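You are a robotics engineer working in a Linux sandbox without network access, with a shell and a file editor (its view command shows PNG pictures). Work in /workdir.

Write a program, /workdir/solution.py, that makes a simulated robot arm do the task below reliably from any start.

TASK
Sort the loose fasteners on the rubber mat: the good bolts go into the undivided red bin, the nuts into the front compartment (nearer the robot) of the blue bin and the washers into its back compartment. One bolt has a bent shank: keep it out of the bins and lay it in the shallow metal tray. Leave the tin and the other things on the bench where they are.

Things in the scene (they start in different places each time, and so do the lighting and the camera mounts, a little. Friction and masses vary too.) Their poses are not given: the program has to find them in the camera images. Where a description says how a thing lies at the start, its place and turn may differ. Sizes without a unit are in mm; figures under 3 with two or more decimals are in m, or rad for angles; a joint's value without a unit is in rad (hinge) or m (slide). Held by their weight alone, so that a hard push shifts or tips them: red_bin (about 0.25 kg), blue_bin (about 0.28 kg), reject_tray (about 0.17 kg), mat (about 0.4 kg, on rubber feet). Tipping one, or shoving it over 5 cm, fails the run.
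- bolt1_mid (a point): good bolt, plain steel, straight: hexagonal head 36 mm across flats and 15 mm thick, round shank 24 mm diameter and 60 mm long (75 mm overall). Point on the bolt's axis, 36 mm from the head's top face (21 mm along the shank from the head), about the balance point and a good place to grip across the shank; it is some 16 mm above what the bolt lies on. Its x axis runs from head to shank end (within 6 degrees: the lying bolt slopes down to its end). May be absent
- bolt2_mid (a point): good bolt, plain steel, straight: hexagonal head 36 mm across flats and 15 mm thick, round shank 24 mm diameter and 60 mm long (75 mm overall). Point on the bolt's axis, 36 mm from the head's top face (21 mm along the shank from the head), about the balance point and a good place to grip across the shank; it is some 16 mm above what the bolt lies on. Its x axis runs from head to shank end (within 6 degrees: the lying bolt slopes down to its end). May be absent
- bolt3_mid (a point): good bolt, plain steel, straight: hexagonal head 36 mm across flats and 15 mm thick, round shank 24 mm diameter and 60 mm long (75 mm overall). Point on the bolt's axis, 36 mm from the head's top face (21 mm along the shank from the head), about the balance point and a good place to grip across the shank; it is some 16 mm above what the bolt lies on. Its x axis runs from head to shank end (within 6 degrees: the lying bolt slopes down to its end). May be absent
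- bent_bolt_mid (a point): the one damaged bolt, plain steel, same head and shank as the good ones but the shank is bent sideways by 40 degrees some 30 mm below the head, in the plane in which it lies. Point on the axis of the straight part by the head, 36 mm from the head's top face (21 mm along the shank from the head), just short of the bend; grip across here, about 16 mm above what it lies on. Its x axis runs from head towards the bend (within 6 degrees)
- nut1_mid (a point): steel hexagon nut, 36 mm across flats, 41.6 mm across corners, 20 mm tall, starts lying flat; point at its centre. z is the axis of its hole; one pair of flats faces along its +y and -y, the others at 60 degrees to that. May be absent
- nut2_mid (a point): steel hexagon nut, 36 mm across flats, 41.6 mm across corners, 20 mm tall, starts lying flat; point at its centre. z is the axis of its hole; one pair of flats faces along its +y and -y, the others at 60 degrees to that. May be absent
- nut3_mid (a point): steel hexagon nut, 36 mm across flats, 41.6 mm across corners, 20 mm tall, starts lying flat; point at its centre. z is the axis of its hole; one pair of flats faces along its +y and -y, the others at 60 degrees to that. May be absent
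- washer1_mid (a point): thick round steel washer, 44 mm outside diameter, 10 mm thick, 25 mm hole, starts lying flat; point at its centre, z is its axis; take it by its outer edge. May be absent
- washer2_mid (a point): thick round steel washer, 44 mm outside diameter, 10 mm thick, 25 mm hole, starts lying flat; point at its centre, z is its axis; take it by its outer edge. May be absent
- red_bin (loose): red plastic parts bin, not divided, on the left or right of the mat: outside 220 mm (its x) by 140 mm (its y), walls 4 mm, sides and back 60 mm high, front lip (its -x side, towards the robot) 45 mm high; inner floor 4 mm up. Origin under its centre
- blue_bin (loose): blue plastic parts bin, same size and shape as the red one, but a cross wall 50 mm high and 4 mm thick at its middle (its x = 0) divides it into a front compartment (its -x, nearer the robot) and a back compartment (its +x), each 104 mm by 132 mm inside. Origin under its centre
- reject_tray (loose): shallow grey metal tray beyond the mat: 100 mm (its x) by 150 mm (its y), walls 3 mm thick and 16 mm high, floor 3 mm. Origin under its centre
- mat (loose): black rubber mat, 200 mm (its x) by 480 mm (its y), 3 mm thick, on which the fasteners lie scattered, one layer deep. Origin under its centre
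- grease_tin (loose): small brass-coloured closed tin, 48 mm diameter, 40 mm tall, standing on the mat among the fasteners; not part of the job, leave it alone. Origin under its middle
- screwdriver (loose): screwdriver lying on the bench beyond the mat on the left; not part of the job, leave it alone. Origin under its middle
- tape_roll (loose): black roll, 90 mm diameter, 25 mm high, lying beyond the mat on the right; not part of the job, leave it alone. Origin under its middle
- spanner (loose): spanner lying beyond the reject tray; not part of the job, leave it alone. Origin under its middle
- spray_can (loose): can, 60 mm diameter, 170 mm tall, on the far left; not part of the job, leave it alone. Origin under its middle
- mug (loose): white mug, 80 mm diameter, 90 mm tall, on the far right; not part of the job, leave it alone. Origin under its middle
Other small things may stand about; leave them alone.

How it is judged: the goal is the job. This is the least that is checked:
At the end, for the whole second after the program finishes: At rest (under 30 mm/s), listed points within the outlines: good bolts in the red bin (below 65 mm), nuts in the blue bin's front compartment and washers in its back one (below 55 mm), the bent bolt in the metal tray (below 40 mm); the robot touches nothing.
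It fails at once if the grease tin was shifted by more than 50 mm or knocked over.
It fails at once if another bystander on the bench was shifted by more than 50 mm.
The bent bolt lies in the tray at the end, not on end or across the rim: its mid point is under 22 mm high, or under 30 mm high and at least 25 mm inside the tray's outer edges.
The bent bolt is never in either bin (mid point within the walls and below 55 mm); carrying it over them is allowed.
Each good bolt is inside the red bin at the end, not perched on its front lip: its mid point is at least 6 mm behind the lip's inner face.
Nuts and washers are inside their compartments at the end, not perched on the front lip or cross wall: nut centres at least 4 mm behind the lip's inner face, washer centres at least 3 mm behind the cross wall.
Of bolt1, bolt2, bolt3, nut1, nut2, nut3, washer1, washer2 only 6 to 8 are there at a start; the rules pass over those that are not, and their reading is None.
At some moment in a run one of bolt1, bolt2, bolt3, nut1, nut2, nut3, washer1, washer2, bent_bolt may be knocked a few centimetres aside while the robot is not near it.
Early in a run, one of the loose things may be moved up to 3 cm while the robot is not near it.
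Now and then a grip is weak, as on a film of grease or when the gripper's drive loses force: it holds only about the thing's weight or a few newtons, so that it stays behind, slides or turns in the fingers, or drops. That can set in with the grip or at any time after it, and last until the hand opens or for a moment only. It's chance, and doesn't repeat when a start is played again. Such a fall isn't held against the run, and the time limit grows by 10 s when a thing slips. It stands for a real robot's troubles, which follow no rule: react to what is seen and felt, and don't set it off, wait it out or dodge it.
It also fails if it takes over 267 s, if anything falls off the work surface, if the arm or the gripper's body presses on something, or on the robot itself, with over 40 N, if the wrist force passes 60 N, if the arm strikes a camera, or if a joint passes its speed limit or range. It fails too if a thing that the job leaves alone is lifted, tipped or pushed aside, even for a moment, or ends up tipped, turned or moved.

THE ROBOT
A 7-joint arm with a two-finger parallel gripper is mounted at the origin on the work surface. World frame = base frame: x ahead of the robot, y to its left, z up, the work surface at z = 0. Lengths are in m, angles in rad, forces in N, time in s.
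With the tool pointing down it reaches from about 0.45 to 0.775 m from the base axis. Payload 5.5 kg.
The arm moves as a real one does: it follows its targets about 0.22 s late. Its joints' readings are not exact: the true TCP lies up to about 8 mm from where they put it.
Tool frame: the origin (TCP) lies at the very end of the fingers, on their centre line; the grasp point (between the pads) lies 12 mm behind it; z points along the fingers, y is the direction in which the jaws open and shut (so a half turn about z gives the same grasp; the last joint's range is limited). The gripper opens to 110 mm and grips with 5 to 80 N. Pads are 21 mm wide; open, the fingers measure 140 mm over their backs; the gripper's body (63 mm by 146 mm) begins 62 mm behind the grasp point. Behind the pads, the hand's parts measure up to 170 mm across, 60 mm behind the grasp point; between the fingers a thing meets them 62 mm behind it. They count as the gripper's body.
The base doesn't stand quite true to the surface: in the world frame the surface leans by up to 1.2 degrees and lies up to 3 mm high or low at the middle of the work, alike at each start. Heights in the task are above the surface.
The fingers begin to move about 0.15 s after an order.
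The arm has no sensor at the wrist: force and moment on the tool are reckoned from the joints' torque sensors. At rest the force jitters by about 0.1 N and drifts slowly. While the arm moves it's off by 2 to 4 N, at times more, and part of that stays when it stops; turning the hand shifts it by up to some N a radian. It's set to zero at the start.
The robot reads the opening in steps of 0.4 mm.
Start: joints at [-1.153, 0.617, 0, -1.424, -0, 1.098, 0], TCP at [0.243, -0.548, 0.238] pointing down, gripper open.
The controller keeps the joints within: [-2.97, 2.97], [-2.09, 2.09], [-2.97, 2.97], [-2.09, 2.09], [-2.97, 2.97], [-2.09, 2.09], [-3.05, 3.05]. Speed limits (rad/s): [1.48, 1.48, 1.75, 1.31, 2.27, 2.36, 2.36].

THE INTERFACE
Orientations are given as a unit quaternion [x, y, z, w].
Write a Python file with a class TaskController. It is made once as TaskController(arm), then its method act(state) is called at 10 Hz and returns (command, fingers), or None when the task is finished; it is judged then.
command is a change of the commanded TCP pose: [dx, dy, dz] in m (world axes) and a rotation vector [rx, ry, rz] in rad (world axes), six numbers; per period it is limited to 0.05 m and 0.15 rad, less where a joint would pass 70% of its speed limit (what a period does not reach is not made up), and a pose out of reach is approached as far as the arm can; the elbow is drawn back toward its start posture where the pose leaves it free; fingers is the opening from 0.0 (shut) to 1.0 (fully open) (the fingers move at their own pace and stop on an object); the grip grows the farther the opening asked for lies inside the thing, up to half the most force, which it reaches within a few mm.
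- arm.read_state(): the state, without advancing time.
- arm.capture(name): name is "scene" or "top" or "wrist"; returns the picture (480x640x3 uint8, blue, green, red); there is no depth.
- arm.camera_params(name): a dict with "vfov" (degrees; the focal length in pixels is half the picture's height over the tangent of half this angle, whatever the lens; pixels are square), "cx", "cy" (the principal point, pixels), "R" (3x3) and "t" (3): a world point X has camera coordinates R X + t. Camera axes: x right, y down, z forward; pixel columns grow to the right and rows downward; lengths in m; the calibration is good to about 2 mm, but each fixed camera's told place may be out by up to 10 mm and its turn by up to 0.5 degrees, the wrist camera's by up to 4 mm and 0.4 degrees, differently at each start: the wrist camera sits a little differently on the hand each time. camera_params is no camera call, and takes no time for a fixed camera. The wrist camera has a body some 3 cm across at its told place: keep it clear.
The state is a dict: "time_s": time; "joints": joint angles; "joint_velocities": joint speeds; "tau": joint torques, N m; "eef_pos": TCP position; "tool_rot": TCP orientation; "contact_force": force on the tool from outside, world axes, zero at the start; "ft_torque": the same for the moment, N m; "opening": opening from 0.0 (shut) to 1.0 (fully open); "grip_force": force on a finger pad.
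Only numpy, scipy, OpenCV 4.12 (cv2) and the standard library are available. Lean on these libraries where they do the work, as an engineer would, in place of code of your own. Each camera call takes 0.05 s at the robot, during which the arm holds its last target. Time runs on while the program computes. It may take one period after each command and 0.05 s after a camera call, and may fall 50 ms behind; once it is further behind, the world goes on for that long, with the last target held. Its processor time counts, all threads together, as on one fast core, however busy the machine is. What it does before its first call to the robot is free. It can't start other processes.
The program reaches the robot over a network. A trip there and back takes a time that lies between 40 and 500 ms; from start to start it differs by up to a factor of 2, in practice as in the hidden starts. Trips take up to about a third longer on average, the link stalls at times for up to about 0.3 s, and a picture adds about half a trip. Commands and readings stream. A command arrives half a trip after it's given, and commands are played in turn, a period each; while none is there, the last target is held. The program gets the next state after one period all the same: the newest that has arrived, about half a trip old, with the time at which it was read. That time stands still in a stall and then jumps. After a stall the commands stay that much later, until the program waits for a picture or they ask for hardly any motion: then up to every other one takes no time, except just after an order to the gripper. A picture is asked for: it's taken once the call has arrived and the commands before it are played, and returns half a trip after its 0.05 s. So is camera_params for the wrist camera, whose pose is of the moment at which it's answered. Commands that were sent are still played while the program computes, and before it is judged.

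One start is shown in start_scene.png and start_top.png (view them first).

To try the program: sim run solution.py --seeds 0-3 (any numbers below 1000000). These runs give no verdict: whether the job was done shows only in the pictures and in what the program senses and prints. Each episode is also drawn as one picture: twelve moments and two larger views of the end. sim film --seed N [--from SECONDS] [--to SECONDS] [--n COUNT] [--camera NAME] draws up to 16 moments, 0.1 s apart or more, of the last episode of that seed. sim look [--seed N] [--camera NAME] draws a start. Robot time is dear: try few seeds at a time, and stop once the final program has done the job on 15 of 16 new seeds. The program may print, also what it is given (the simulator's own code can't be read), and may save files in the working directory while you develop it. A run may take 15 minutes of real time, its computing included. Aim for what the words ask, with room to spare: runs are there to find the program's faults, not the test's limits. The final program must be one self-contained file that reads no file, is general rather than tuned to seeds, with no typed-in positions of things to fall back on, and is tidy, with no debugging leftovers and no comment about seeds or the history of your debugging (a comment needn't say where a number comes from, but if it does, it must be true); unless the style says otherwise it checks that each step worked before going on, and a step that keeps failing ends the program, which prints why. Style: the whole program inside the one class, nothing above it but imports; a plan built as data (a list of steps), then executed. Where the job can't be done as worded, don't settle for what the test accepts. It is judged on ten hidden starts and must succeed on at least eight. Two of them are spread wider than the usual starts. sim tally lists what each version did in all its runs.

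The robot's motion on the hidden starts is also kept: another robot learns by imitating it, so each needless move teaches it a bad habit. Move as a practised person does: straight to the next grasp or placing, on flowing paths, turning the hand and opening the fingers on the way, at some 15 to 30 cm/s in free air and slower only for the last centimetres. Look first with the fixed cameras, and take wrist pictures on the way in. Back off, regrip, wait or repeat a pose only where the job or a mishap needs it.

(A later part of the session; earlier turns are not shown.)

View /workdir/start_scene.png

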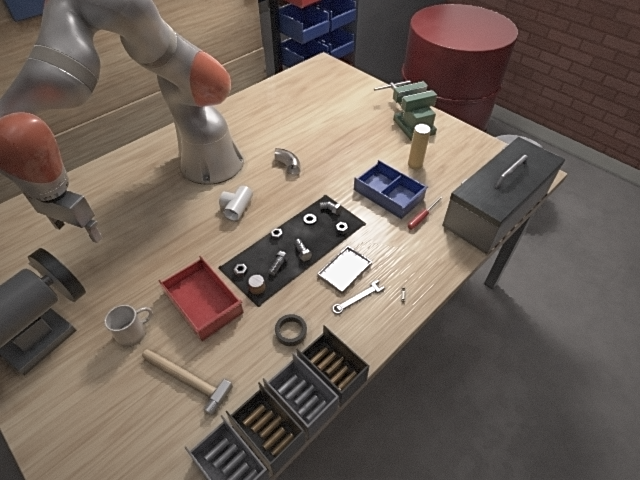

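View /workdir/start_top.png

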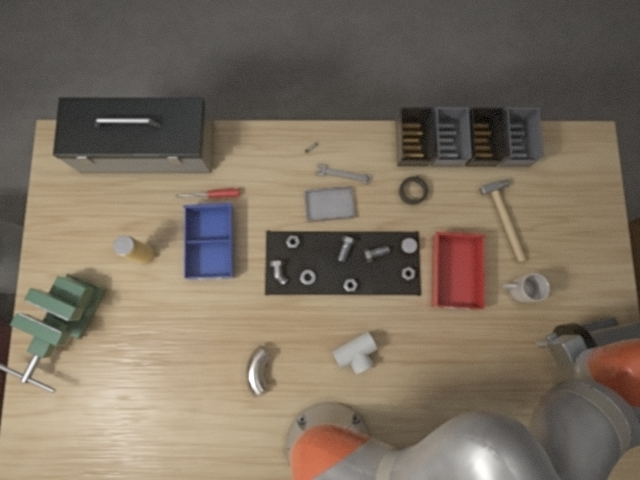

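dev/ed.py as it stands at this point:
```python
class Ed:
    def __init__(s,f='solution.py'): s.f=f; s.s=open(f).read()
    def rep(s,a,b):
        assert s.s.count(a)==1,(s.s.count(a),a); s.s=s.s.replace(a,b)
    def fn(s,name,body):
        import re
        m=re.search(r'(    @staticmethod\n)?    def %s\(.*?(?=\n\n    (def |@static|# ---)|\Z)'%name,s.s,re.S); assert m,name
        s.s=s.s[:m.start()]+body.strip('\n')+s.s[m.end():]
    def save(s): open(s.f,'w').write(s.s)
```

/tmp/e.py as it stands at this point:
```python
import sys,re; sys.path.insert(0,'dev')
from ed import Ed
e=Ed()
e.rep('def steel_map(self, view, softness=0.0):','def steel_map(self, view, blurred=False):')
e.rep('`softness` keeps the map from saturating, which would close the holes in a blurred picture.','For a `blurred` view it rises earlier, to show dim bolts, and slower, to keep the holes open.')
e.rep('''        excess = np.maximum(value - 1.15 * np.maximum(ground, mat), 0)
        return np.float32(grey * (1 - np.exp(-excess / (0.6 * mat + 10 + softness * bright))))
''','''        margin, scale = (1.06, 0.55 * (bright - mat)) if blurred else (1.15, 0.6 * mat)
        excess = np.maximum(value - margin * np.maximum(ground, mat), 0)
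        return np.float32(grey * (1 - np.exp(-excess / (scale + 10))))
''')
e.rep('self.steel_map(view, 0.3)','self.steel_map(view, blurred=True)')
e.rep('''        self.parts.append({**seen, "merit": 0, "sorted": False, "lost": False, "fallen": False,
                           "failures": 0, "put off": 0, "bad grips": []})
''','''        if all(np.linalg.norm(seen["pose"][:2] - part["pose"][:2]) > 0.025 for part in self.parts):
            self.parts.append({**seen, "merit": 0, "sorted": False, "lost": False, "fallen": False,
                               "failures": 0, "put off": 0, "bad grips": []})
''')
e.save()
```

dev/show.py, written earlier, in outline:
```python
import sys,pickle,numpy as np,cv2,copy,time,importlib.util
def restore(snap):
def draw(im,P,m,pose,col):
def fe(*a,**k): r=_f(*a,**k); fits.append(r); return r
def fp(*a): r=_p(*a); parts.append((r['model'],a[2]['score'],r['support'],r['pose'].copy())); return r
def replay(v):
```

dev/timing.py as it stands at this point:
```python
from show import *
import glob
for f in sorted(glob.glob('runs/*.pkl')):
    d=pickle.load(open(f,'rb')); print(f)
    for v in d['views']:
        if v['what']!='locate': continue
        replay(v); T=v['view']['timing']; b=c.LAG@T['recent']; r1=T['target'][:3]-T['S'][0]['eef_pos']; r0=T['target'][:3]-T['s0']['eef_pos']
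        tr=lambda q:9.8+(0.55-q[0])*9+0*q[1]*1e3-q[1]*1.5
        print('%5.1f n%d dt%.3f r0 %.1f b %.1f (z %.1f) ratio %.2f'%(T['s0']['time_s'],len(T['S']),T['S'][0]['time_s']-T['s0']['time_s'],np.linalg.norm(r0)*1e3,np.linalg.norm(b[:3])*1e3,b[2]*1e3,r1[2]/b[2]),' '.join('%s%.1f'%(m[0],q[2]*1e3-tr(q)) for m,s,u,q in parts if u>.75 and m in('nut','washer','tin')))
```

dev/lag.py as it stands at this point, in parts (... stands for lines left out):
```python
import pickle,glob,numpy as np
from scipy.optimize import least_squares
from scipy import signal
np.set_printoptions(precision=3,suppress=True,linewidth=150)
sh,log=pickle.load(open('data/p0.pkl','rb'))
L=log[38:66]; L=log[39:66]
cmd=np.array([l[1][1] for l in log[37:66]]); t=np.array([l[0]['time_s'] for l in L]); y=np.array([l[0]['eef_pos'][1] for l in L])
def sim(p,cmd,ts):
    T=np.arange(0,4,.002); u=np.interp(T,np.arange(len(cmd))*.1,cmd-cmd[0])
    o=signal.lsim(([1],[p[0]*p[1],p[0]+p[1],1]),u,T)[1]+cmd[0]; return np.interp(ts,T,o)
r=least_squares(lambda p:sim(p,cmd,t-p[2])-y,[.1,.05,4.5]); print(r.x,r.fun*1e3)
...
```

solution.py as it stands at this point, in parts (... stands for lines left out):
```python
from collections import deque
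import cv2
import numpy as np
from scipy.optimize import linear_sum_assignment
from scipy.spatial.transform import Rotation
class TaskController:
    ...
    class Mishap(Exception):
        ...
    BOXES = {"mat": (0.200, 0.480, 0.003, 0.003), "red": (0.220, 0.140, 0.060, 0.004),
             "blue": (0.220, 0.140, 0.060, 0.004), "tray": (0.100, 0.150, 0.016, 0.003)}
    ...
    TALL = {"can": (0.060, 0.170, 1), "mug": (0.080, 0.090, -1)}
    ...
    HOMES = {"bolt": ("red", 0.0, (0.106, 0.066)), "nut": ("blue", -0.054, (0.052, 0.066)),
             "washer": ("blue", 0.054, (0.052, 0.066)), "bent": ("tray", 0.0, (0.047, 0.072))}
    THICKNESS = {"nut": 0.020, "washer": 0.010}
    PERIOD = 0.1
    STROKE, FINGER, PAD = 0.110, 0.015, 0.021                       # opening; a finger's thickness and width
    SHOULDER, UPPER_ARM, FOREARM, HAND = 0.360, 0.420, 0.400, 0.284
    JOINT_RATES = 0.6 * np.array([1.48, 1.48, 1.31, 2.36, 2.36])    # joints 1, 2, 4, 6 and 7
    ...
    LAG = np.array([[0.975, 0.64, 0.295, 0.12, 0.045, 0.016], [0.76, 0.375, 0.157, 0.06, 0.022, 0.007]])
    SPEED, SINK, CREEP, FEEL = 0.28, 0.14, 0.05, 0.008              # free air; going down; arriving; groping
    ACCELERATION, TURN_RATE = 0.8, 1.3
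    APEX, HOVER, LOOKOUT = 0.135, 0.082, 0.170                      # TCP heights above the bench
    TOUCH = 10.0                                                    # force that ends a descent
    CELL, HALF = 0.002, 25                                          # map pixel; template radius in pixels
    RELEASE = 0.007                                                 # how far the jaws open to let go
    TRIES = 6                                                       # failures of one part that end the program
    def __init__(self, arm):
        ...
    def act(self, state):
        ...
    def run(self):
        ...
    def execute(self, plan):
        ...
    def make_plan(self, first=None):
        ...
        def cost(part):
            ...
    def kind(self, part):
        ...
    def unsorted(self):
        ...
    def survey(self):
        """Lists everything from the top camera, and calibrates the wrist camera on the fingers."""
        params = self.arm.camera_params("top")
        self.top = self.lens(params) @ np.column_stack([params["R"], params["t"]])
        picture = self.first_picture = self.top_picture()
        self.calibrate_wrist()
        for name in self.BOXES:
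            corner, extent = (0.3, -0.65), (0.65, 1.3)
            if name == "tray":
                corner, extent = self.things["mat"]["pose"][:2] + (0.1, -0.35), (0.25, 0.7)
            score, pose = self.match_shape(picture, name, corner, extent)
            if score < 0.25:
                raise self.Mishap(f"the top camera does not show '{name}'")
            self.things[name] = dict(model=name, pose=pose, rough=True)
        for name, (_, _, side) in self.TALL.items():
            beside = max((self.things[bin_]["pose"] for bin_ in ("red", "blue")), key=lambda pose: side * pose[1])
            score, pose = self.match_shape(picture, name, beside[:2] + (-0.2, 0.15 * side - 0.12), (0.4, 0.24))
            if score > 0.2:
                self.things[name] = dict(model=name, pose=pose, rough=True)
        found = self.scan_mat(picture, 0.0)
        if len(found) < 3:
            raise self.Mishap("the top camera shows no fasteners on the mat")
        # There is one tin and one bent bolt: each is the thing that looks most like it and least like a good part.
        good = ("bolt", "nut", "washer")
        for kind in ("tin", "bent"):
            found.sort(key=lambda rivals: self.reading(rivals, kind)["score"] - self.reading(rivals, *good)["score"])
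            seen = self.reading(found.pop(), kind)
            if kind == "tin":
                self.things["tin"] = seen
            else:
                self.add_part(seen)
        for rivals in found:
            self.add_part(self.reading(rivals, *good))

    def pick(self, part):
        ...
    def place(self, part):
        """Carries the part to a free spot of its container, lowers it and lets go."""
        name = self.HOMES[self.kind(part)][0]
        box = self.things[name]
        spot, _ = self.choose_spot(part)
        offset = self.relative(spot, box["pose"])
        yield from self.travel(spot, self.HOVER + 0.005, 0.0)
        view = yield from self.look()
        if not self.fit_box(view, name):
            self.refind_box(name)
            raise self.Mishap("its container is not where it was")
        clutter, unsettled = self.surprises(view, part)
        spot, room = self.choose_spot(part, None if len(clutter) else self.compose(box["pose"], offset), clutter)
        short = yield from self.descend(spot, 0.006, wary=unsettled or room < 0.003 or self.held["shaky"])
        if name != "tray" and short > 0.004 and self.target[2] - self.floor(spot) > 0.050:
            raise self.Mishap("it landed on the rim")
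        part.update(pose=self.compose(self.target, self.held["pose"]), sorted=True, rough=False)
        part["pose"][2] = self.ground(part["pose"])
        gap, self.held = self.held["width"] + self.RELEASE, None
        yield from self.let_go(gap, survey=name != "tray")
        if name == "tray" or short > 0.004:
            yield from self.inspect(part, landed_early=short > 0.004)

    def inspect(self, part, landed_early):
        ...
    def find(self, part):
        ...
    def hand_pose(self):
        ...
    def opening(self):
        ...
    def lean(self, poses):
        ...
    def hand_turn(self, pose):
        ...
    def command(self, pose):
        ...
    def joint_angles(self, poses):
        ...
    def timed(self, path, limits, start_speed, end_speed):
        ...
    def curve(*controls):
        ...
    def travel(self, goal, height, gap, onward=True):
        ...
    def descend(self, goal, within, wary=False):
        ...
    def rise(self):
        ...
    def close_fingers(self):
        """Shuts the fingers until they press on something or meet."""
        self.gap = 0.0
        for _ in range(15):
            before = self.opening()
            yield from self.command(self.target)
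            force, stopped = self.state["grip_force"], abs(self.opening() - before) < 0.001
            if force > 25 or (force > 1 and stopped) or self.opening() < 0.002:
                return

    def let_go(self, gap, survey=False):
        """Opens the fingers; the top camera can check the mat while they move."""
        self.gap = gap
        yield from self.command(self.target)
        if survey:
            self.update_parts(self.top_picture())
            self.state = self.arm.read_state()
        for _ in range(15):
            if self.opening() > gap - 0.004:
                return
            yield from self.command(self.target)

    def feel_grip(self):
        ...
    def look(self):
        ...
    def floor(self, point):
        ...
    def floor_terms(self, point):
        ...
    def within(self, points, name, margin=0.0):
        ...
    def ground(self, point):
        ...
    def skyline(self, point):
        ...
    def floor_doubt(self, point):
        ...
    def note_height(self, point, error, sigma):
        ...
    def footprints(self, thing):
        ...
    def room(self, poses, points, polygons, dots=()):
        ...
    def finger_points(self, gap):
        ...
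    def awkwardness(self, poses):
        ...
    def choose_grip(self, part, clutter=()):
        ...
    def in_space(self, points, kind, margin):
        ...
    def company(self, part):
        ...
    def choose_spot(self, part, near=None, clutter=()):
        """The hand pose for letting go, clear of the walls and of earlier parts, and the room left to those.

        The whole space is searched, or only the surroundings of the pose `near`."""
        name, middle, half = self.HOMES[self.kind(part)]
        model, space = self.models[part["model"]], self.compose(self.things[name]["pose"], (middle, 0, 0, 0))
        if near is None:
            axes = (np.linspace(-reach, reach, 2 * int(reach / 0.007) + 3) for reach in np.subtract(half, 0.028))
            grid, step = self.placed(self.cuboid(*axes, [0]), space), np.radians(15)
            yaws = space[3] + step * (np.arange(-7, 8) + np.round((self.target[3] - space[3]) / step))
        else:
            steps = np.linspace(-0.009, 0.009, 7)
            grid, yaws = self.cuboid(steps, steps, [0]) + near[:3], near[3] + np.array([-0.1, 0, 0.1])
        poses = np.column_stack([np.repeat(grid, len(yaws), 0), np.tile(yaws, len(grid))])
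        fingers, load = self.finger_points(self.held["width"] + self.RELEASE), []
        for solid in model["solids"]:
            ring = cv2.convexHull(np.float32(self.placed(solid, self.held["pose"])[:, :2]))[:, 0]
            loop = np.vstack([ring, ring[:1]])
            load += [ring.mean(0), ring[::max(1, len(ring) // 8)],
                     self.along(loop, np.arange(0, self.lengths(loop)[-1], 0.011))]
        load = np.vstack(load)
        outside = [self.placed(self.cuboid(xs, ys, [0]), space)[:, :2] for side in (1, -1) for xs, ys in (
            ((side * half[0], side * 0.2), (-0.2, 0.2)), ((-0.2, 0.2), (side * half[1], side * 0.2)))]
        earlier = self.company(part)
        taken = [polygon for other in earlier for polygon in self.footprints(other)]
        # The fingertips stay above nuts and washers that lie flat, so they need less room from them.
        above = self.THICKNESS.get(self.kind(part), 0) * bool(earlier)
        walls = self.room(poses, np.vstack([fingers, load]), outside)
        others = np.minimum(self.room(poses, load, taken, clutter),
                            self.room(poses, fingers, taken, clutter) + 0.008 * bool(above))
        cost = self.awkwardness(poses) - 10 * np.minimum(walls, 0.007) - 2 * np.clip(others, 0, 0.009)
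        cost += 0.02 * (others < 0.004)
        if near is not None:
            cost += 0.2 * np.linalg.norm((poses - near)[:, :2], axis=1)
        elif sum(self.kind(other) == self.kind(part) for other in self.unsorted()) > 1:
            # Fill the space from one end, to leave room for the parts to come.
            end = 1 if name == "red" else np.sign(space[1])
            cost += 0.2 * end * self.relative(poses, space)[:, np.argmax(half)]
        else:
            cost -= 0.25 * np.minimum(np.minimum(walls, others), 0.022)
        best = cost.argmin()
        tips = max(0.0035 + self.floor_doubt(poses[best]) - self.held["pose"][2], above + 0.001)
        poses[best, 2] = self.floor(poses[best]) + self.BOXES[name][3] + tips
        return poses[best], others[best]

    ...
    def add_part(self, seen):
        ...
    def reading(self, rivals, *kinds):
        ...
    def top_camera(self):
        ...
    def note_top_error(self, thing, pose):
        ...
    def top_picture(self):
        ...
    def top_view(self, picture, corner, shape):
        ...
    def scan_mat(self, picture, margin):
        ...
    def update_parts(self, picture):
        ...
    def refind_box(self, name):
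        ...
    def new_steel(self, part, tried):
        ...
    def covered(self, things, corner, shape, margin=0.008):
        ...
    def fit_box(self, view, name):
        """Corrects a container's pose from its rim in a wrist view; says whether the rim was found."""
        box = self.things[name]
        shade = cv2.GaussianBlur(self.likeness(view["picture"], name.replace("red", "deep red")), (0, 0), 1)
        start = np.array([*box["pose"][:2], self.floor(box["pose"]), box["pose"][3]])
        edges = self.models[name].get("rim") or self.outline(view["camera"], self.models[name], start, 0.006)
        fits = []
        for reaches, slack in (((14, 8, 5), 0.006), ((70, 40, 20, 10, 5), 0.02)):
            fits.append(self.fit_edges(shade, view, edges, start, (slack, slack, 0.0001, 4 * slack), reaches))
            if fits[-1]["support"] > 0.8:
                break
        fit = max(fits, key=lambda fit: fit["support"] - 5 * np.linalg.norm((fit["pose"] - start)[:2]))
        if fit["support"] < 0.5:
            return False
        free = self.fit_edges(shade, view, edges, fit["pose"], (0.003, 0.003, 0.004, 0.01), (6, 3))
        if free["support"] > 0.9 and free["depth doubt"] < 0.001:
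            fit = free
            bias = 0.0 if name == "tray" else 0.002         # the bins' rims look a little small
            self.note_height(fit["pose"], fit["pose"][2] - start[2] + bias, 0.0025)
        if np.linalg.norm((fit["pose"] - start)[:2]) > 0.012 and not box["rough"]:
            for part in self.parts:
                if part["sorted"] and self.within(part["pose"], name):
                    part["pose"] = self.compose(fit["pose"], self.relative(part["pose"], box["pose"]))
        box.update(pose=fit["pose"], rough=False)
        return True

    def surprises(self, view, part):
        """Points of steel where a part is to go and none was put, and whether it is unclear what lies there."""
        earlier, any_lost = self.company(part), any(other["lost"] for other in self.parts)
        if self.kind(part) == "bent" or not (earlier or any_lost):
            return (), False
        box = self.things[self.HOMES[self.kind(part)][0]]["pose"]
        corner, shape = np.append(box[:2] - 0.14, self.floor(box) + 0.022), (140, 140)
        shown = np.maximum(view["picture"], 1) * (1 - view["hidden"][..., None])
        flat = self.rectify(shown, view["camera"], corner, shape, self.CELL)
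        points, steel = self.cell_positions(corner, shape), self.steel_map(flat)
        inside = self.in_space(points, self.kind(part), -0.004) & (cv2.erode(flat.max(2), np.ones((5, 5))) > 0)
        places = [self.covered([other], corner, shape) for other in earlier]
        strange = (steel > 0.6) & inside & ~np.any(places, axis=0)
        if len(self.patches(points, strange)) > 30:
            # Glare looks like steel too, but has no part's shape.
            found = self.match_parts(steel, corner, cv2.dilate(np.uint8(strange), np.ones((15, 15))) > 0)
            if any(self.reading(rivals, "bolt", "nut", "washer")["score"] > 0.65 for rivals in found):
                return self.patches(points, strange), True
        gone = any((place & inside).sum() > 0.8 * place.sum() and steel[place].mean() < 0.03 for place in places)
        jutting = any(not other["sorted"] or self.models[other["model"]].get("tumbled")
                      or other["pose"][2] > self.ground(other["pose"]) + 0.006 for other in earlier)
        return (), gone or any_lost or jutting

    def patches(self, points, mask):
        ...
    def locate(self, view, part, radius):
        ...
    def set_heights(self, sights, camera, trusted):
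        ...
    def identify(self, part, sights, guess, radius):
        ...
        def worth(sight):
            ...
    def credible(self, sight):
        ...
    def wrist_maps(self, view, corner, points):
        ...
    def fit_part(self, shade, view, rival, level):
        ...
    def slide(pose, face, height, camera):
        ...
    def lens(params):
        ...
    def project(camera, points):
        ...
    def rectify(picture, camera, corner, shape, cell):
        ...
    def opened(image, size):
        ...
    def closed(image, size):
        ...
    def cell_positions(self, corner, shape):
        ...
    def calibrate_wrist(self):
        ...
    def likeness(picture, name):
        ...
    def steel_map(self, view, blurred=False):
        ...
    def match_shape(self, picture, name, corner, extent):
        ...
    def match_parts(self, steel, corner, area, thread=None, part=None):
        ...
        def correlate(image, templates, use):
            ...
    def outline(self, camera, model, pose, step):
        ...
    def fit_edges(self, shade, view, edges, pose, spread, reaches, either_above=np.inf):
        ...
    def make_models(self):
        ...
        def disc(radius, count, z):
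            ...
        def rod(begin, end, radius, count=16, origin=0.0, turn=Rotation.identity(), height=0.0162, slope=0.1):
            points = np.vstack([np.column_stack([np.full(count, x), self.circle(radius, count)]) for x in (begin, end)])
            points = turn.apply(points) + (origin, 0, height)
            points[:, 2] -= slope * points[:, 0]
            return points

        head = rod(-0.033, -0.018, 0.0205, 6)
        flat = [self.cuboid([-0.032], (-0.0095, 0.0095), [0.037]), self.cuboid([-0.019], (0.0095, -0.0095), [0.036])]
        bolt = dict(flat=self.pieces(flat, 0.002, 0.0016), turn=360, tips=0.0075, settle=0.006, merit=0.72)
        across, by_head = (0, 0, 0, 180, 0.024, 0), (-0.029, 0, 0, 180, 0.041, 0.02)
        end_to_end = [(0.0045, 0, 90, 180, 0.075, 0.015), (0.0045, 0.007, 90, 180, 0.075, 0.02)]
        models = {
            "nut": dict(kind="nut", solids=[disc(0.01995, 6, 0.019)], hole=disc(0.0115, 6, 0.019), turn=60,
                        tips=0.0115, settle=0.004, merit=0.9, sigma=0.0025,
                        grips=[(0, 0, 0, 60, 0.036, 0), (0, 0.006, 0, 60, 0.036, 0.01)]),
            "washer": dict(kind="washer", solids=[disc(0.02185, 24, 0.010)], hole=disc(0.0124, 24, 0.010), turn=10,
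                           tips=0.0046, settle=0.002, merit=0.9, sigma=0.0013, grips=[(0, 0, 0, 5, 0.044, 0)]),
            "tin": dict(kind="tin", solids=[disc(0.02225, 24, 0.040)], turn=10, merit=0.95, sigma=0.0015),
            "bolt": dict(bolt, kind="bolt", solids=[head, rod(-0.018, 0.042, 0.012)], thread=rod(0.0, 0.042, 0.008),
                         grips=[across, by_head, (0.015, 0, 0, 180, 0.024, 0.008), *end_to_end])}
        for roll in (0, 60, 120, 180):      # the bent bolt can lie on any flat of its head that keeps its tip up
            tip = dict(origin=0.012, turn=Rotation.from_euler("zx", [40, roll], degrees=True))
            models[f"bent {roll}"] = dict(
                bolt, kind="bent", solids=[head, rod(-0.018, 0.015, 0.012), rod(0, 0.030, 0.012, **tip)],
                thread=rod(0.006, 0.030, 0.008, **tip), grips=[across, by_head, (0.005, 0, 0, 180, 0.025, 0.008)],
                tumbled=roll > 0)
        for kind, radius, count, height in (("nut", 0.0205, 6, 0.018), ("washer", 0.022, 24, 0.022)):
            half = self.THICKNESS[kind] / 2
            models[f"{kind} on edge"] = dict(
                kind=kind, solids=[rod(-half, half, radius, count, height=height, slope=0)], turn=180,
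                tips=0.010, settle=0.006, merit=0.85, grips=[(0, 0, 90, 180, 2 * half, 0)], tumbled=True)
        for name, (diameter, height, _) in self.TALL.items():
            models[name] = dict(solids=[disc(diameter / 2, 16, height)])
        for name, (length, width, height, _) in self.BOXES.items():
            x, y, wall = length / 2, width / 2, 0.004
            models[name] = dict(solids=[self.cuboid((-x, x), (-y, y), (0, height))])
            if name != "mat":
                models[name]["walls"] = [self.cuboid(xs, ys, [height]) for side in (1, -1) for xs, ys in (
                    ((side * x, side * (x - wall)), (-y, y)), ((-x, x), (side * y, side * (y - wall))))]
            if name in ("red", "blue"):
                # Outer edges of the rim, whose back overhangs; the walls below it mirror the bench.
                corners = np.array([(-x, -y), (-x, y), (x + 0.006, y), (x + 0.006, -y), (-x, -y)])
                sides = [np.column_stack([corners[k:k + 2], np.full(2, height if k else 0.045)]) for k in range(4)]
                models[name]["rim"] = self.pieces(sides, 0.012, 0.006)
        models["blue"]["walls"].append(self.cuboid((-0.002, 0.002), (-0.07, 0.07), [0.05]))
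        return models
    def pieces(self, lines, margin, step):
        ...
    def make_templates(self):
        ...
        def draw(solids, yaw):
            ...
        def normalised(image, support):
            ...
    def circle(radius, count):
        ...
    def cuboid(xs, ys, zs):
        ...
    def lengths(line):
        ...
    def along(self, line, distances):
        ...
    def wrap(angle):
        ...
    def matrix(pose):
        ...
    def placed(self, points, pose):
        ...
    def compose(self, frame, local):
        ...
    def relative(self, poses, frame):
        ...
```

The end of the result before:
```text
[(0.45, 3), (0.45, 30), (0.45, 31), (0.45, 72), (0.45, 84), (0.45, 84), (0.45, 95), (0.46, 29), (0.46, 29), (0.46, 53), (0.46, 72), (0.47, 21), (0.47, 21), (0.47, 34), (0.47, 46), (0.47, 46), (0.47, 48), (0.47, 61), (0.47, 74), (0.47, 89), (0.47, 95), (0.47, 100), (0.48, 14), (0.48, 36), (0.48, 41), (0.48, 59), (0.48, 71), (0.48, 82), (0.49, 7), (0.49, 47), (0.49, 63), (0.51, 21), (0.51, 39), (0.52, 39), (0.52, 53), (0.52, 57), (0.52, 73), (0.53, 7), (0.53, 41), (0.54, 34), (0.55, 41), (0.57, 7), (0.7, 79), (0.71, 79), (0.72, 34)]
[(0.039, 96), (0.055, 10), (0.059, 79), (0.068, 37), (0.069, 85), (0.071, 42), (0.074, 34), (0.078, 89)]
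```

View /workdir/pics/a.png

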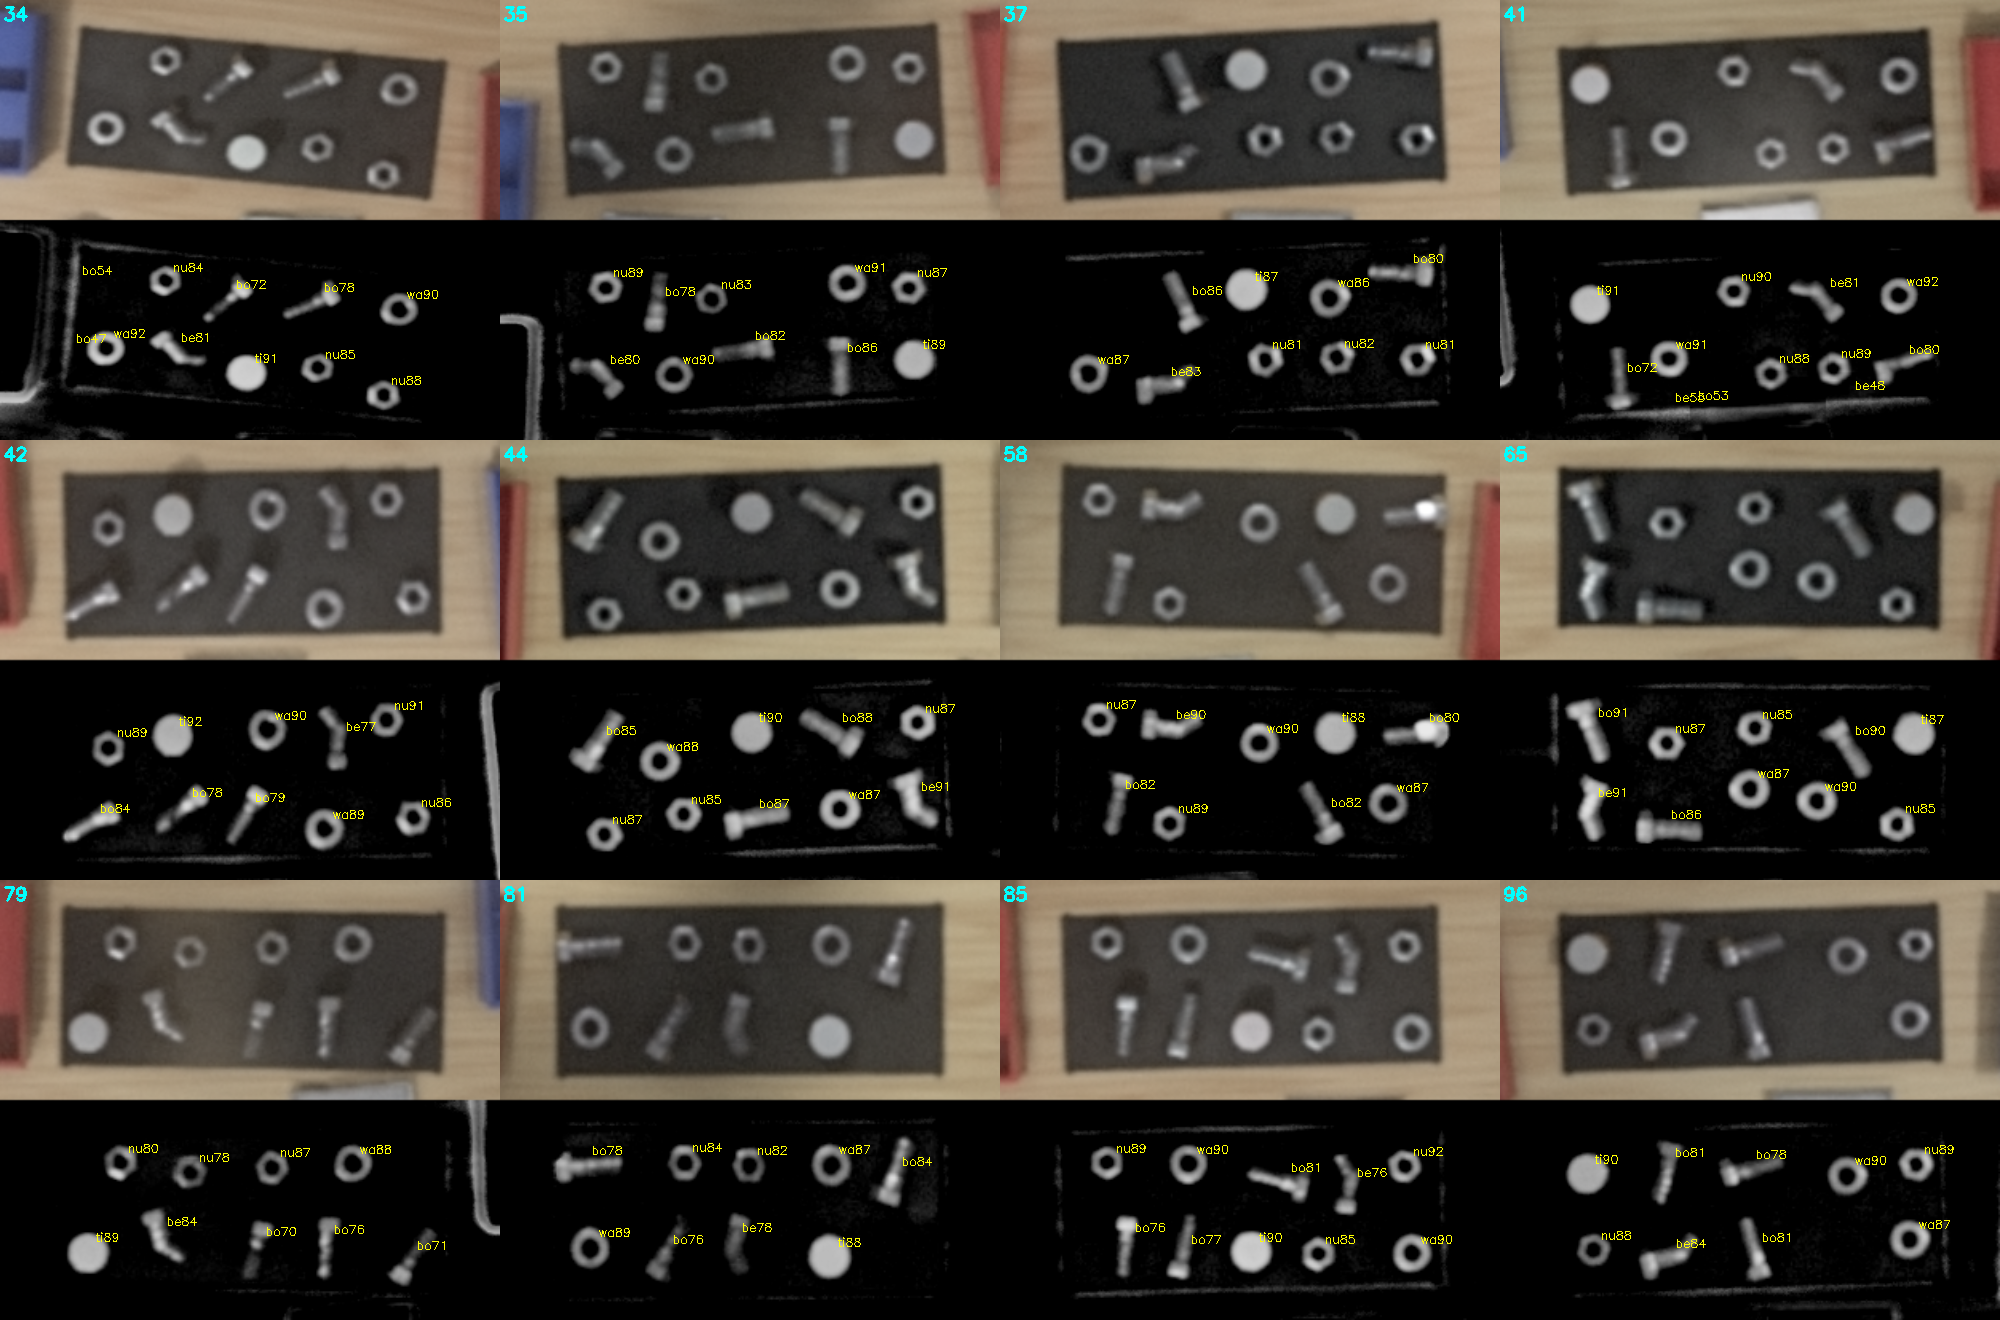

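```bash
cd /workdir && export OPENBLAS_NUM_THREADS=1; cat > /tmp/e.py <<'E'
import sys,re; sys.path.insert(0,'dev')
from ed import Ed
e=Ed()
e.rep('''        if fit["support"] < 0.5:
''','''        if fit["support"] < 0.5 or self.off_colour(view, name, fit["pose"]) > 0.12:
''')
e.rep('''    def surprises(''','''    def off_colour(self, view, name, pose):
        """The share of what is seen just inside a container's rim that has the colour of the bench instead."""
        length, width, height, _ = self.BOXES[name]
        x, y = np.subtract((length / 2, width / 2), 0.008)
        ring = np.array([(x, y, height), (-x, y, height), (-x, -y, height), (x, -y, height), (x, y, height)])
        ring[:, 2] = min(height, 0.045)
        pixels = np.float32(self.project(view["camera"], self.placed(self.pieces([ring], 0, 0.005)[0], pose)))[None]
        seen = cv2.remap(view["hidden"], pixels, None, cv2.INTER_NEAREST, borderValue=1)[0] == 0
        b, g, r = np.float32(cv2.remap(view["picture"], pixels, None, cv2.INTER_LINEAR)[0]).T
        wooden = (g - b > 0.09 * r) & (r > g)
        return (wooden & seen).sum() / max(seen.sum(), 1)

    def surprises(''')
e.rep('''        if not self.fit_box(view, name):
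            self.refind_box(name)
            raise self.Mishap("its container is not where it was")
''','''        if not self.fit_box(view, name):
            self.refind_box(name)
            raise self.Mishap("the wrist camera does not show its container")
        if np.linalg.norm((self.compose(box["pose"], offset) - spot)[[0, 1, 3]] * (1, 1, 0.15)) > 0.04:
            raise self.Mishap("its container is not where it was")
''')
e.save()
E
python3 /tmp/e.py; cat > dev/box2.py <<'E'
from show import *
import glob,collections
rng=np.random.default_rng(0); oc=c.off_colour; true=collections.defaultdict(list); res=collections.defaultdict(collections.Counter); bad=[]
for f in sorted(glob.glob('runs/*.pkl')+glob.glob('old/*.pkl')+glob.glob('inj/*.pkl')):
    try: d=pickle.load(open(f,'rb'))
    except Exception: continue
    for v in d['views']:
        if v['what']=='box' and v['snap']['held']:
            n=v['name']; restore(v['snap']); c.off_colour=lambda *a:0; ok=c.fit_box(v['view'],n); p=c.things[n]['pose'].copy(); true[n].append(round(float(oc(v['view'],n,p)),2) if ok else 9)
            for mag in (.015,.03,.05):
              for k in range(3):
                a=rng.uniform(0,6.3); dp=np.array([mag*np.cos(a),mag*np.sin(a),0,rng.normal()*mag*2])
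                for chk in (0,1):
                    restore(v['snap']); c.things[n]['pose']=p+dp; c.off_colour=oc if chk else (lambda *a:0); ok=c.fit_box(v['view'],n); e=np.linalg.norm((c.things[n]['pose']-p)[:2])
                    res[n,mag,chk]['fail' if not ok else 'ok' if e<.006 else 'WRONG']+=1
                    if chk and ok and e>.006 and mag<.04: im=v['view']['picture'].copy(); draw(im,v['view']['camera'],n,c.things[n]['pose'],(0,255,0)); cv2.putText(im,'%.0f %.0f s%s'%(mag*1e3,e*1e3,[round(float(x['support']),2) for x in fits[-3:]]),(3,20),0,.7,(0,255,255),2); bad.append(cv2.resize(im,(400,300)))
for n in true: print(n,len(true[n]),sorted(true[n])[-8:])
for k in sorted(res): print(k,dict(res[k]))
if bad: sheet(bad[:20],n=5)
E
python3 dev/box2.py
```

View /workdir/pics/a.png

```text
blue 92 [0.0, 0.0, 0.0, 0.0, 0.0, 0.0, 0.0, 0.0]
red 58 [0.01, 0.02, 0.03, 0.04, 0.08, 0.1, 0.16, 0.21]
tray 22 [0.0, 0.0, 0.0, 0.0, 0.0, 0.0, 0.0, 0.02]
('blue', 0.015, 0) {'ok': 243, 'WRONG': 31, 'fail': 2}
('blue', 0.015, 1) {'ok': 243, 'WRONG': 26, 'fail': 7}
('blue', 0.03, 0) {'ok': 243, 'WRONG': 30, 'fail': 3}
('blue', 0.03, 1) {'ok': 243, 'WRONG': 24, 'fail': 9}
('blue', 0.05, 0) {'ok': 131, 'WRONG': 63, 'fail': 82}
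('blue', 0.05, 1) {'ok': 131, 'WRONG': 52, 'fail': 93}
('red', 0.015, 0) {'ok': 134, 'WRONG': 40}
('red', 0.015, 1) {'ok': 132, 'WRONG': 32, 'fail': 10}
('red', 0.03, 0) {'ok': 151, 'WRONG': 23}
('red', 0.03, 1) {'ok': 147, 'WRONG': 22, 'fail': 5}
('red', 0.05, 0) {'ok': 94, 'WRONG': 34, 'fail': 46}
('red', 0.05, 1) {'ok': 93, 'WRONG': 26, 'fail': 55}
('tray', 0.015, 0) {'ok': 66}
('tray', 0.015, 1) {'ok': 66}
('tray', 0.03, 0) {'ok': 63, 'WRONG': 3}
('tray', 0.03, 1) {'ok': 63, 'WRONG': 2, 'fail': 1}
('tray', 0.05, 0) {'fail': 16, 'ok': 47, 'WRONG': 3}
('tray', 0.05, 1) {'fail': 17, 'ok': 47, 'WRONG': 2}
```

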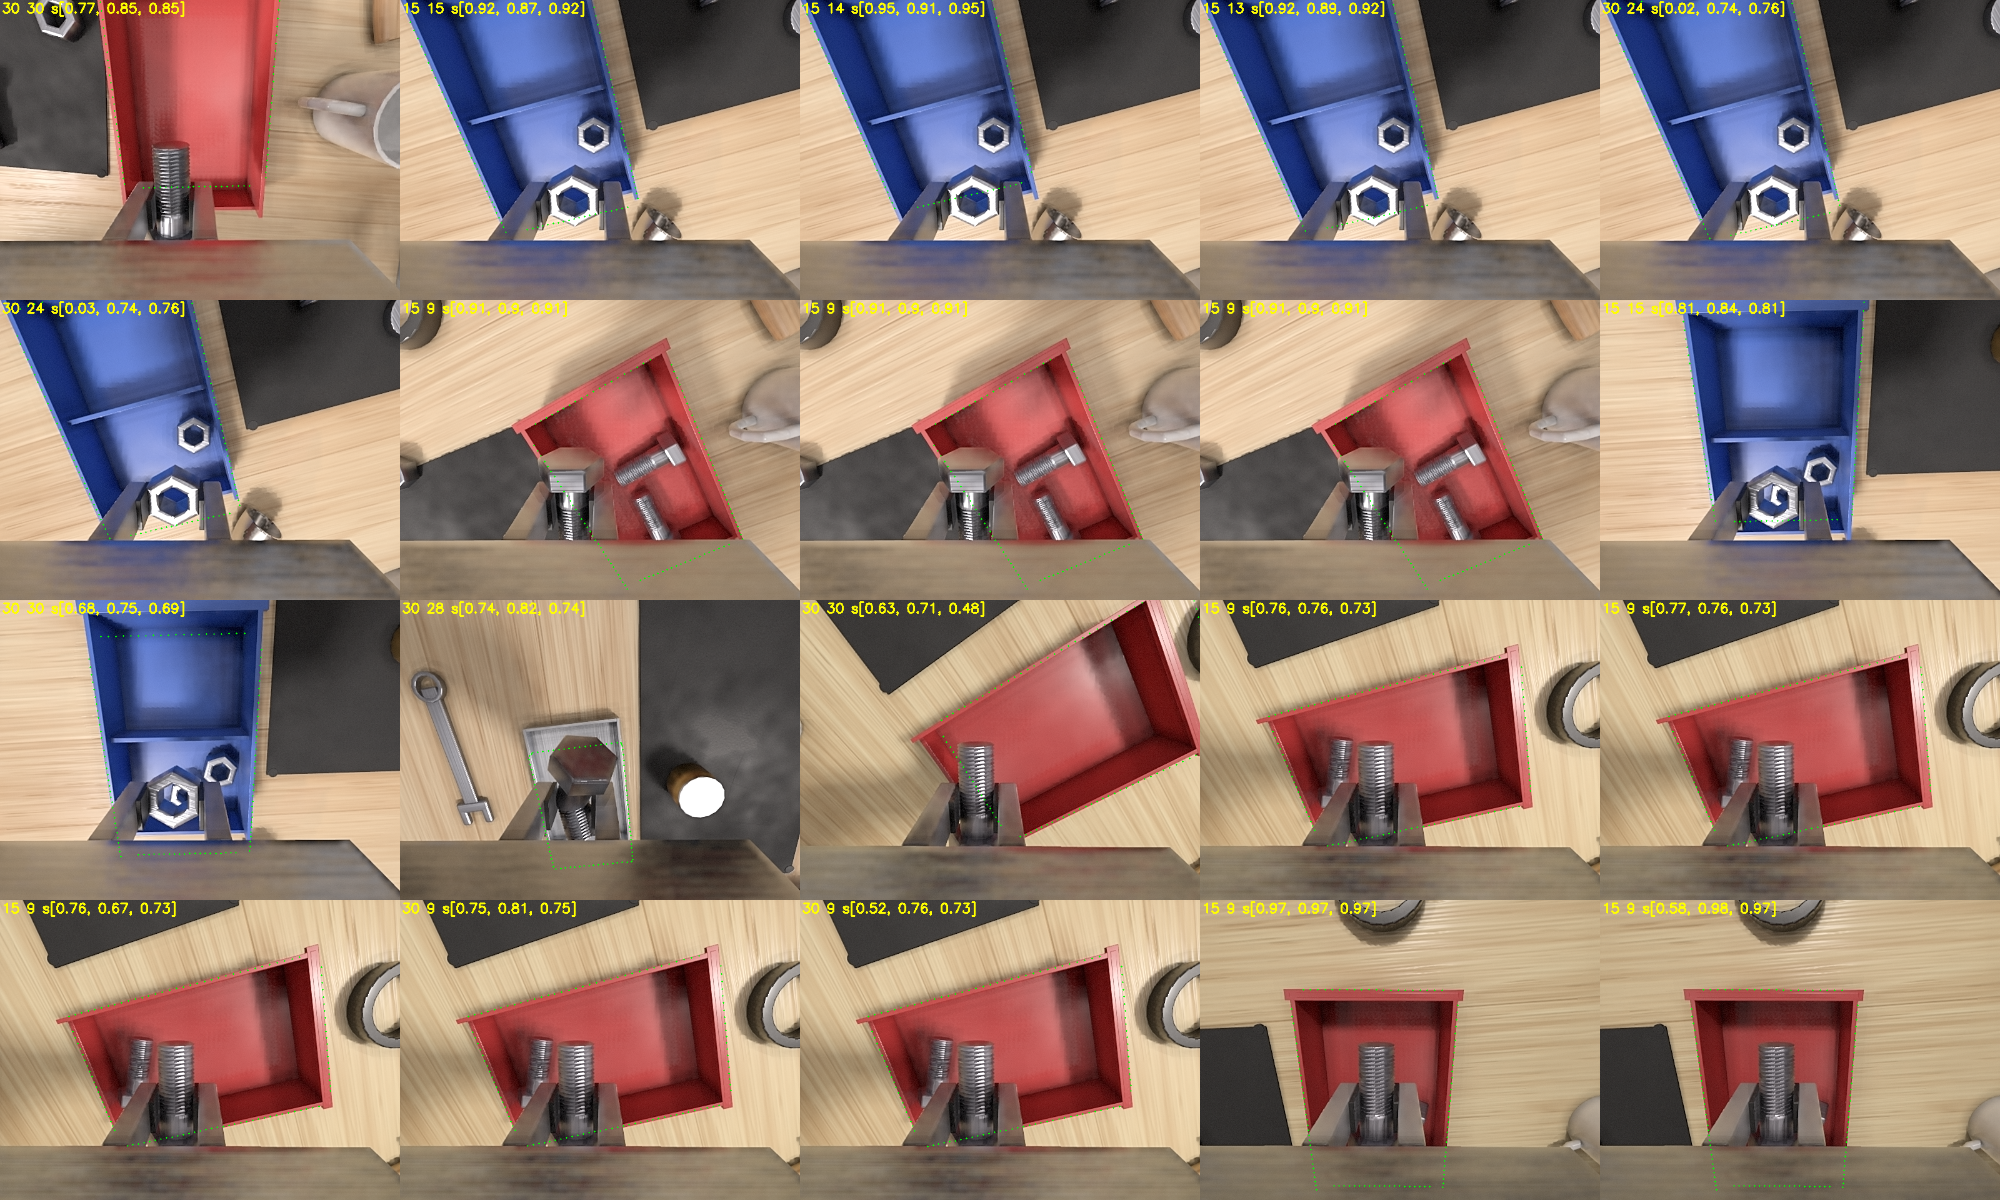

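```bash
cd /workdir && export OPENBLAS_NUM_THREADS=1; cat > /tmp/e.py <<'E'
import sys,re; sys.path.insert(0,'dev')
from ed import Ed
e=Ed()
e.rep(' or self.off_colour(view, name, fit["pose"]) > 0.12:',':')
a=e.s.index('    def off_colour'); b=e.s.index('    def surprises'); e.s=e.s[:a]+e.s[b:]
e.save()
E
python3 /tmp/e.py; cat > dev/box3.py <<'E'
from show import *
import glob
for f in sorted(glob.glob('runs/*.pkl')+glob.glob('old/*.pkl')+glob.glob('inj/*.pkl')):
    try: d=pickle.load(open(f,'rb'))
    except Exception: continue
    o=[]
    for v in d['views']:
        if v['what']=='box' and v['snap']['held'] and 'out' in v:
            n=v['name']; b=v['snap']['things'][n]; dd=c.relative(v['out']['pose'],b['pose'])
            if np.hypot(*dd[:2])>.007: o.append('%.0fs %s%s %s'%(v['snap']['state']['time_s'],n,'*'*b['rough'],np.round(dd[[0,1,3]]*1e3).astype(int)))
    restore(d['views'][0]['snap']); t=time.process_time(); T=[]
    for pic,_ in d['tops'][-3:]:
        for n in ('red','blue','tray'):
            p=c.things[n]['pose']; s0,p0=c.match_shape(d['first'],n,p[:2]-.045,(.09,.09)); s1,p1=c.match_shape(pic,n,p[:2]-.045,(.09,.09))
            if s1>.8*s0 and np.hypot(*(p1-p0)[:2])>.006: T.append((n,round(s1/s0,2),np.round((p1-p0)*1e3).astype(int).tolist()))
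    print(f[-9:-4],o,T)
t=time.process_time(); c.match_shape(pic,'red',p[:2]-.045,(.09,.09)); print(time.process_time()-t)
E
python3 dev/box3.py
```

```text
27743 ['7s blue* [-12  -4 -10]', '26s red* [ -8   1 -24]', '83s tray [-12   2 112]'] [('red', 1.03, [5, -25, 0, 0]), ('red', 1.03, [5, -25, 0, 0])]
35749 ['8s blue* [-11  -3  37]'] []
36208 ['25s red [-16   0  -1]'] []
36216 [] []
37779 [] []
38004 ['46s red* [-16   9  37]'] [('red', 1.02, [-10, 10, 0, 0])]
52952 ['40s red* [-13  -2 -22]'] [('red', 0.8, [50, -20, 0, 733])]
10274 ['8s blue* [ -9  -7 -12]'] [('red', 0.82, [5, 20, 0, 35])]
10590 ['7s blue* [-10  -8   1]', '33s red* [  6  34 -25]'] [('red', 1.0, [0, 30, 0, 0])]
25531 [] []
32752 ['7s blue* [-24   3 -36]', '17s red* [-6 -6 12]'] [('red', 0.99, [-10, 0, 0, -105]), ('blue', 0.94, [-15, -10, 0, 0]), ('blue', 0.94, [-15, -10, 0, 0])]
34348 ['6s blue* [-8 -1 27]', '17s red* [ -9  -1 -22]'] []
36486 [] []
38266 ['6s blue* [-4  7 12]', '20s red* [-21   1  -4]'] [('blue', 0.82, [5, 15, 0, 0])]
38434 ['8s blue* [-13 -11 -29]', '14s blue [ 7  1 -5]'] []
38627 ['7s blue* [ -6  -5 -23]'] []
39965 ['8s blue* [-12  -5  26]', '27s red* [-8 11 -1]'] [('red', 0.99, [0, 20, 0, -70]), ('red', 0.83, [0, 20, 0, 0])]
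42196 ['7s blue* [ -4   9 -33]'] []
43063 ['8s blue* [-12  -6  24]'] [('red', 1.01, [0, 20, 0, -35])]
43530 ['6s blue* [ 1 -8 26]'] [('red', 1.0, [5, 5, 0, 0]), ('red', 1.0, [5, 5, 0, 0])]
47076 ['15s red* [ -9 -12  38]', '56s tray* [  8   0 -45]'] [('red', 0.99, [0, 30, 0, -70]), ('red', 0.98, [10, 25, 0, -35])]
54362 ['7s blue* [-9 -9  5]', '38s red* [  0  10 -18]', '51s red [ -1   7 -43]'] []
24805 ['14s red* [ 22  50 714]'] []
0.01673947000000009
```

```bash
cd /workdir && export OPENBLAS_NUM_THREADS=1; cat > /tmp/e.py <<'E'
import sys,re; sys.path.insert(0,'dev')
from ed import Ed
e=Ed()
e.rep('''            self.things[name] = dict(model=name, pose=pose, rough=True)
        for name, (_, _, side)''','''            self.things[name] = dict(model=name, pose=pose, from_top=pose.copy(), rough=True)
        self.follow_boxes(picture, 0.0)
        for name, (_, _, side)''')
e.fn('refind_box','''
    def follow_boxes(self, picture, least=0.006):
        """Fits the mat's and the containers' outlines to a top picture, and follows moves of more than `least`."""
        view = dict(camera=self.top, hidden=np.uint8(picture[..., 0] == 0))
        for name in self.BOXES:
            box = self.things[name]
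            shade = cv2.GaussianBlur(self.likeness(picture, name), (0, 0), 1)
            edges = self.outline(self.top, self.models[name], box["from_top"], 0.008)
            fit = self.fit_edges(shade, view, edges, box["from_top"], (0.01, 0.01, 0.0001, 0.05), (14, 10, 6, 4, 4))
            move = fit["pose"] - box["from_top"]
            if fit["in view"] > 0.7 and fit["support"] > 0.7 and np.linalg.norm(move * (1, 1, 0, 0.1)) > least:
                box["from_top"] = fit["pose"]
                self.move_box(name, box["pose"] + move)

    def move_box(self, name, pose):
        """Sets a container's pose; what has been put in it moves along."""
        box = self.things[name]
        for part in self.parts:
            if part["sorted"] and self.within(part["pose"], name):
                part["pose"][:2] = self.compose(pose, self.relative(part["pose"], box["pose"]))[:2]
        box["pose"] = pose

    def refind_box(self, name):
        """Searches the top camera's picture for a container that the wrist camera has missed."""
        box = self.things[name]
        score, pose = self.match_shape(self.top_picture(), name, box["pose"][:2] - 0.06, (0.12, 0.12))
        if score > 0.45:
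            box.update(pose=pose, rough=True)
''')
e.rep('''            for part in self.parts:
                if part["sorted"] and self.within(part["pose"], name):
                    part["pose"] = self.compose(fit["pose"], self.relative(part["pose"], box["pose"]))
''','''            self.move_box(name, fit["pose"])
''')
e.rep('''        """Shuts the fingers until they press on something or meet."""
        self.gap = 0.0
        for _ in range(15):
            before = self.opening()
            yield from self.command(self.target)
            force, stopped = self.state["grip_force"], abs(self.opening() - before) < 0.001
            if force > 25 or (force > 1 and stopped) or self.opening() < 0.002:
                return
''','''        """Shuts the fingers until they press on something or meet; meanwhile the top camera checks the containers."""
        self.gap, before = 0.0, np.inf
        yield from self.command(self.target)
        self.follow_boxes(self.top_picture())
        self.state = self.arm.read_state()
        for _ in range(15):
            force, stopped = self.state["grip_force"], abs(self.opening() - before) < 0.001
            if force > 25 or (force > 1 and stopped) or self.opening() < 0.002:
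                return
            before = self.opening()
            yield from self.command(self.target)
''')
e.rep('''            self.update_parts(self.top_picture())
''','''            picture = self.top_picture()
            self.follow_boxes(picture)
            self.update_parts(picture)
''')
e.rep('''        cost += 0.02 * (others < 0.004)
''','''        cost += 0.02 * (others < 0.004) - np.minimum(walls, 0.012)
''')
e.rep('''                models[name]["rim"] = self.pieces(sides, 0.012, 0.006)
''','''                models[name]["rim"] = self.pieces(sides, 0.012, 0.006)
                models[name]["solids"] = [np.vstack(models[name]["solids"] + sides)]
''')
e.save()
E
python3 /tmp/e.py; cat > dev/box4.py <<'E'
from show import *
import glob
sh,_=pickle.load(open('data/p0.pkl','rb')); E={n:[] for n in c.BOXES}; SUP={n:[] for n in c.BOXES}
for f in sorted(glob.glob('runs/*.pkl')+glob.glob('old/*.pkl')+glob.glob('inj/*.pkl')):
    try: d=pickle.load(open(f,'rb'))
    except Exception: continue
    restore(d['views'][0]['snap']); sh=c.top_shift.copy(); c.top_shift*=0; c.parts=[]
    for n in c.BOXES:
        p=c.things[n]['pose']; s,p=c.match_shape(d['first'],n,p[:2]-.08,(.16,.16)); c.things[n].update(pose=p,from_top=p.copy())
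    fits.clear(); t=time.process_time(); c.follow_boxes(d['first'],0); dt=time.process_time()-t; o=[]
    for n,q in zip(c.BOXES,fits): SUP[n].append(round(float(q['support']),2))
    for pic,sn in d['tops']:
        b={n:c.things[n]['pose'].copy() for n in c.BOXES}; c.follow_boxes(pic)
        o+=[(round(sn['state']['time_s']),n,np.round((c.things[n]['pose']-b[n])*1e3).astype(int).tolist()) for n in b if (b[n]!=c.things[n]['pose']).any()]
    r={n:np.round(((d['end']['things'][n]['pose']-c.things[n]['pose'])[[0,1,3]]-np.append(d['end']['top_shift'],0))*1e3).astype(int).tolist() for n in('red','blue','tray') if not d['end']['things'][n]['rough']}
    print(f[-9:-4],r,o)
print({n:sorted(SUP[n])[:5] for n in SUP},dt)
E
python3 dev/box4.py
```

```text
27743 {'red': [2, -2, 1], 'blue': [-11, -2, -7], 'tray': [-8, 4, 96]} []
35749 {'red': [-5, 1, -9], 'blue': [-4, -4, 32], 'tray': [2, 4, 15]} []
36208 {'red': [-11, 0, 5], 'blue': [-1, 4, 9], 'tray': [-4, 3, 21]} []
36216 {'red': [-5, -2, 0], 'blue': [0, 3, 15]} []
37779 {'red': [-2, -3, 15], 'blue': [2, 6, 13], 'tray': [-1, 2, 23]} []
38004 {'red': [-3, -2, 18], 'blue': [9, 7, -1], 'tray': [1, 1, 29]} [(89, 'red', [-10, 12, 0, 1])]
52952 {'red': [-7, 0, 2], 'blue': [-5, 7, 1], 'tray': [-1, 1, 22]} []
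10274 {'red': [3, 1, -7], 'blue': [-8, -1, -14], 'tray': [0, 1, 3]} []
10590 {'red': [-8, 0, 1], 'blue': [-9, -9, 10], 'tray': [-3, 0, 3]} [(27, 'red', [1, 30, 0, 5])]
25531 {'red': [-5, -2, -1], 'blue': [-4, 3, -15], 'tray': [-1, -1, -3]} []
32752 {'red': [-5, -4, 4], 'blue': [-20, -2, -22], 'tray': [-2, 1, -3]} []
34348 {'red': [-4, -1, 4], 'blue': [-3, -2, 27], 'tray': [-2, -2, -4]} []
36486 {'red': [-7, -1, 5], 'blue': [-4, 3, 5], 'tray': [0, 2, -5]} []
38266 {'red': [-10, 1, 11], 'blue': [1, 1, 2], 'tray': [-2, 5, 13]} []
38434 {'red': [3, 4, -5], 'blue': [-8, -2, -27], 'tray': [-1, 3, 9]} []
38627 {'red': [3, -2, 4], 'blue': [-6, -7, -31], 'tray': [1, 0, 10]} []
39965 {'red': [4, -2, 34], 'blue': [-11, 3, 30], 'tray': [-1, 3, 4]} [(9, 'red', [-8, 15, 0, -3])]
42196 {'red': [0, -1, -1], 'blue': [-2, 0, -36], 'tray': [0, 2, 2]} []
43063 {'red': [4, 4, 4], 'blue': [-10, 1, -7], 'tray': [0, 4, 14]} []
43530 {'red': [-8, 3, -1], 'blue': [0, -6, 34], 'tray': [-2, 3, 0]} [(48, 'blue', [0, 0, 0, -64])]
47076 {'red': [-1, -2, 10], 'blue': [5, 1, 29], 'tray': [1, -1, 6]} []
54362 {'red': [3, 8, -30], 'blue': [-7, -5, 9], 'tray': [-1, 4, 22]} []
24805 {'red': [4, -1, -5], 'blue': [-7, -3, 3], 'tray': [-1, 0, 17]} []
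{'mat': [0.71, 0.72, 0.76, 0.78, 0.79], 'red': [0.84, 0.86, 0.9, 0.92, 0.92], 'blue': [0.56, 0.56, 0.58, 0.59, 0.6], 'tray': [0.82, 0.83, 0.84, 0.86, 0.87]} 0.016007070000000567
```

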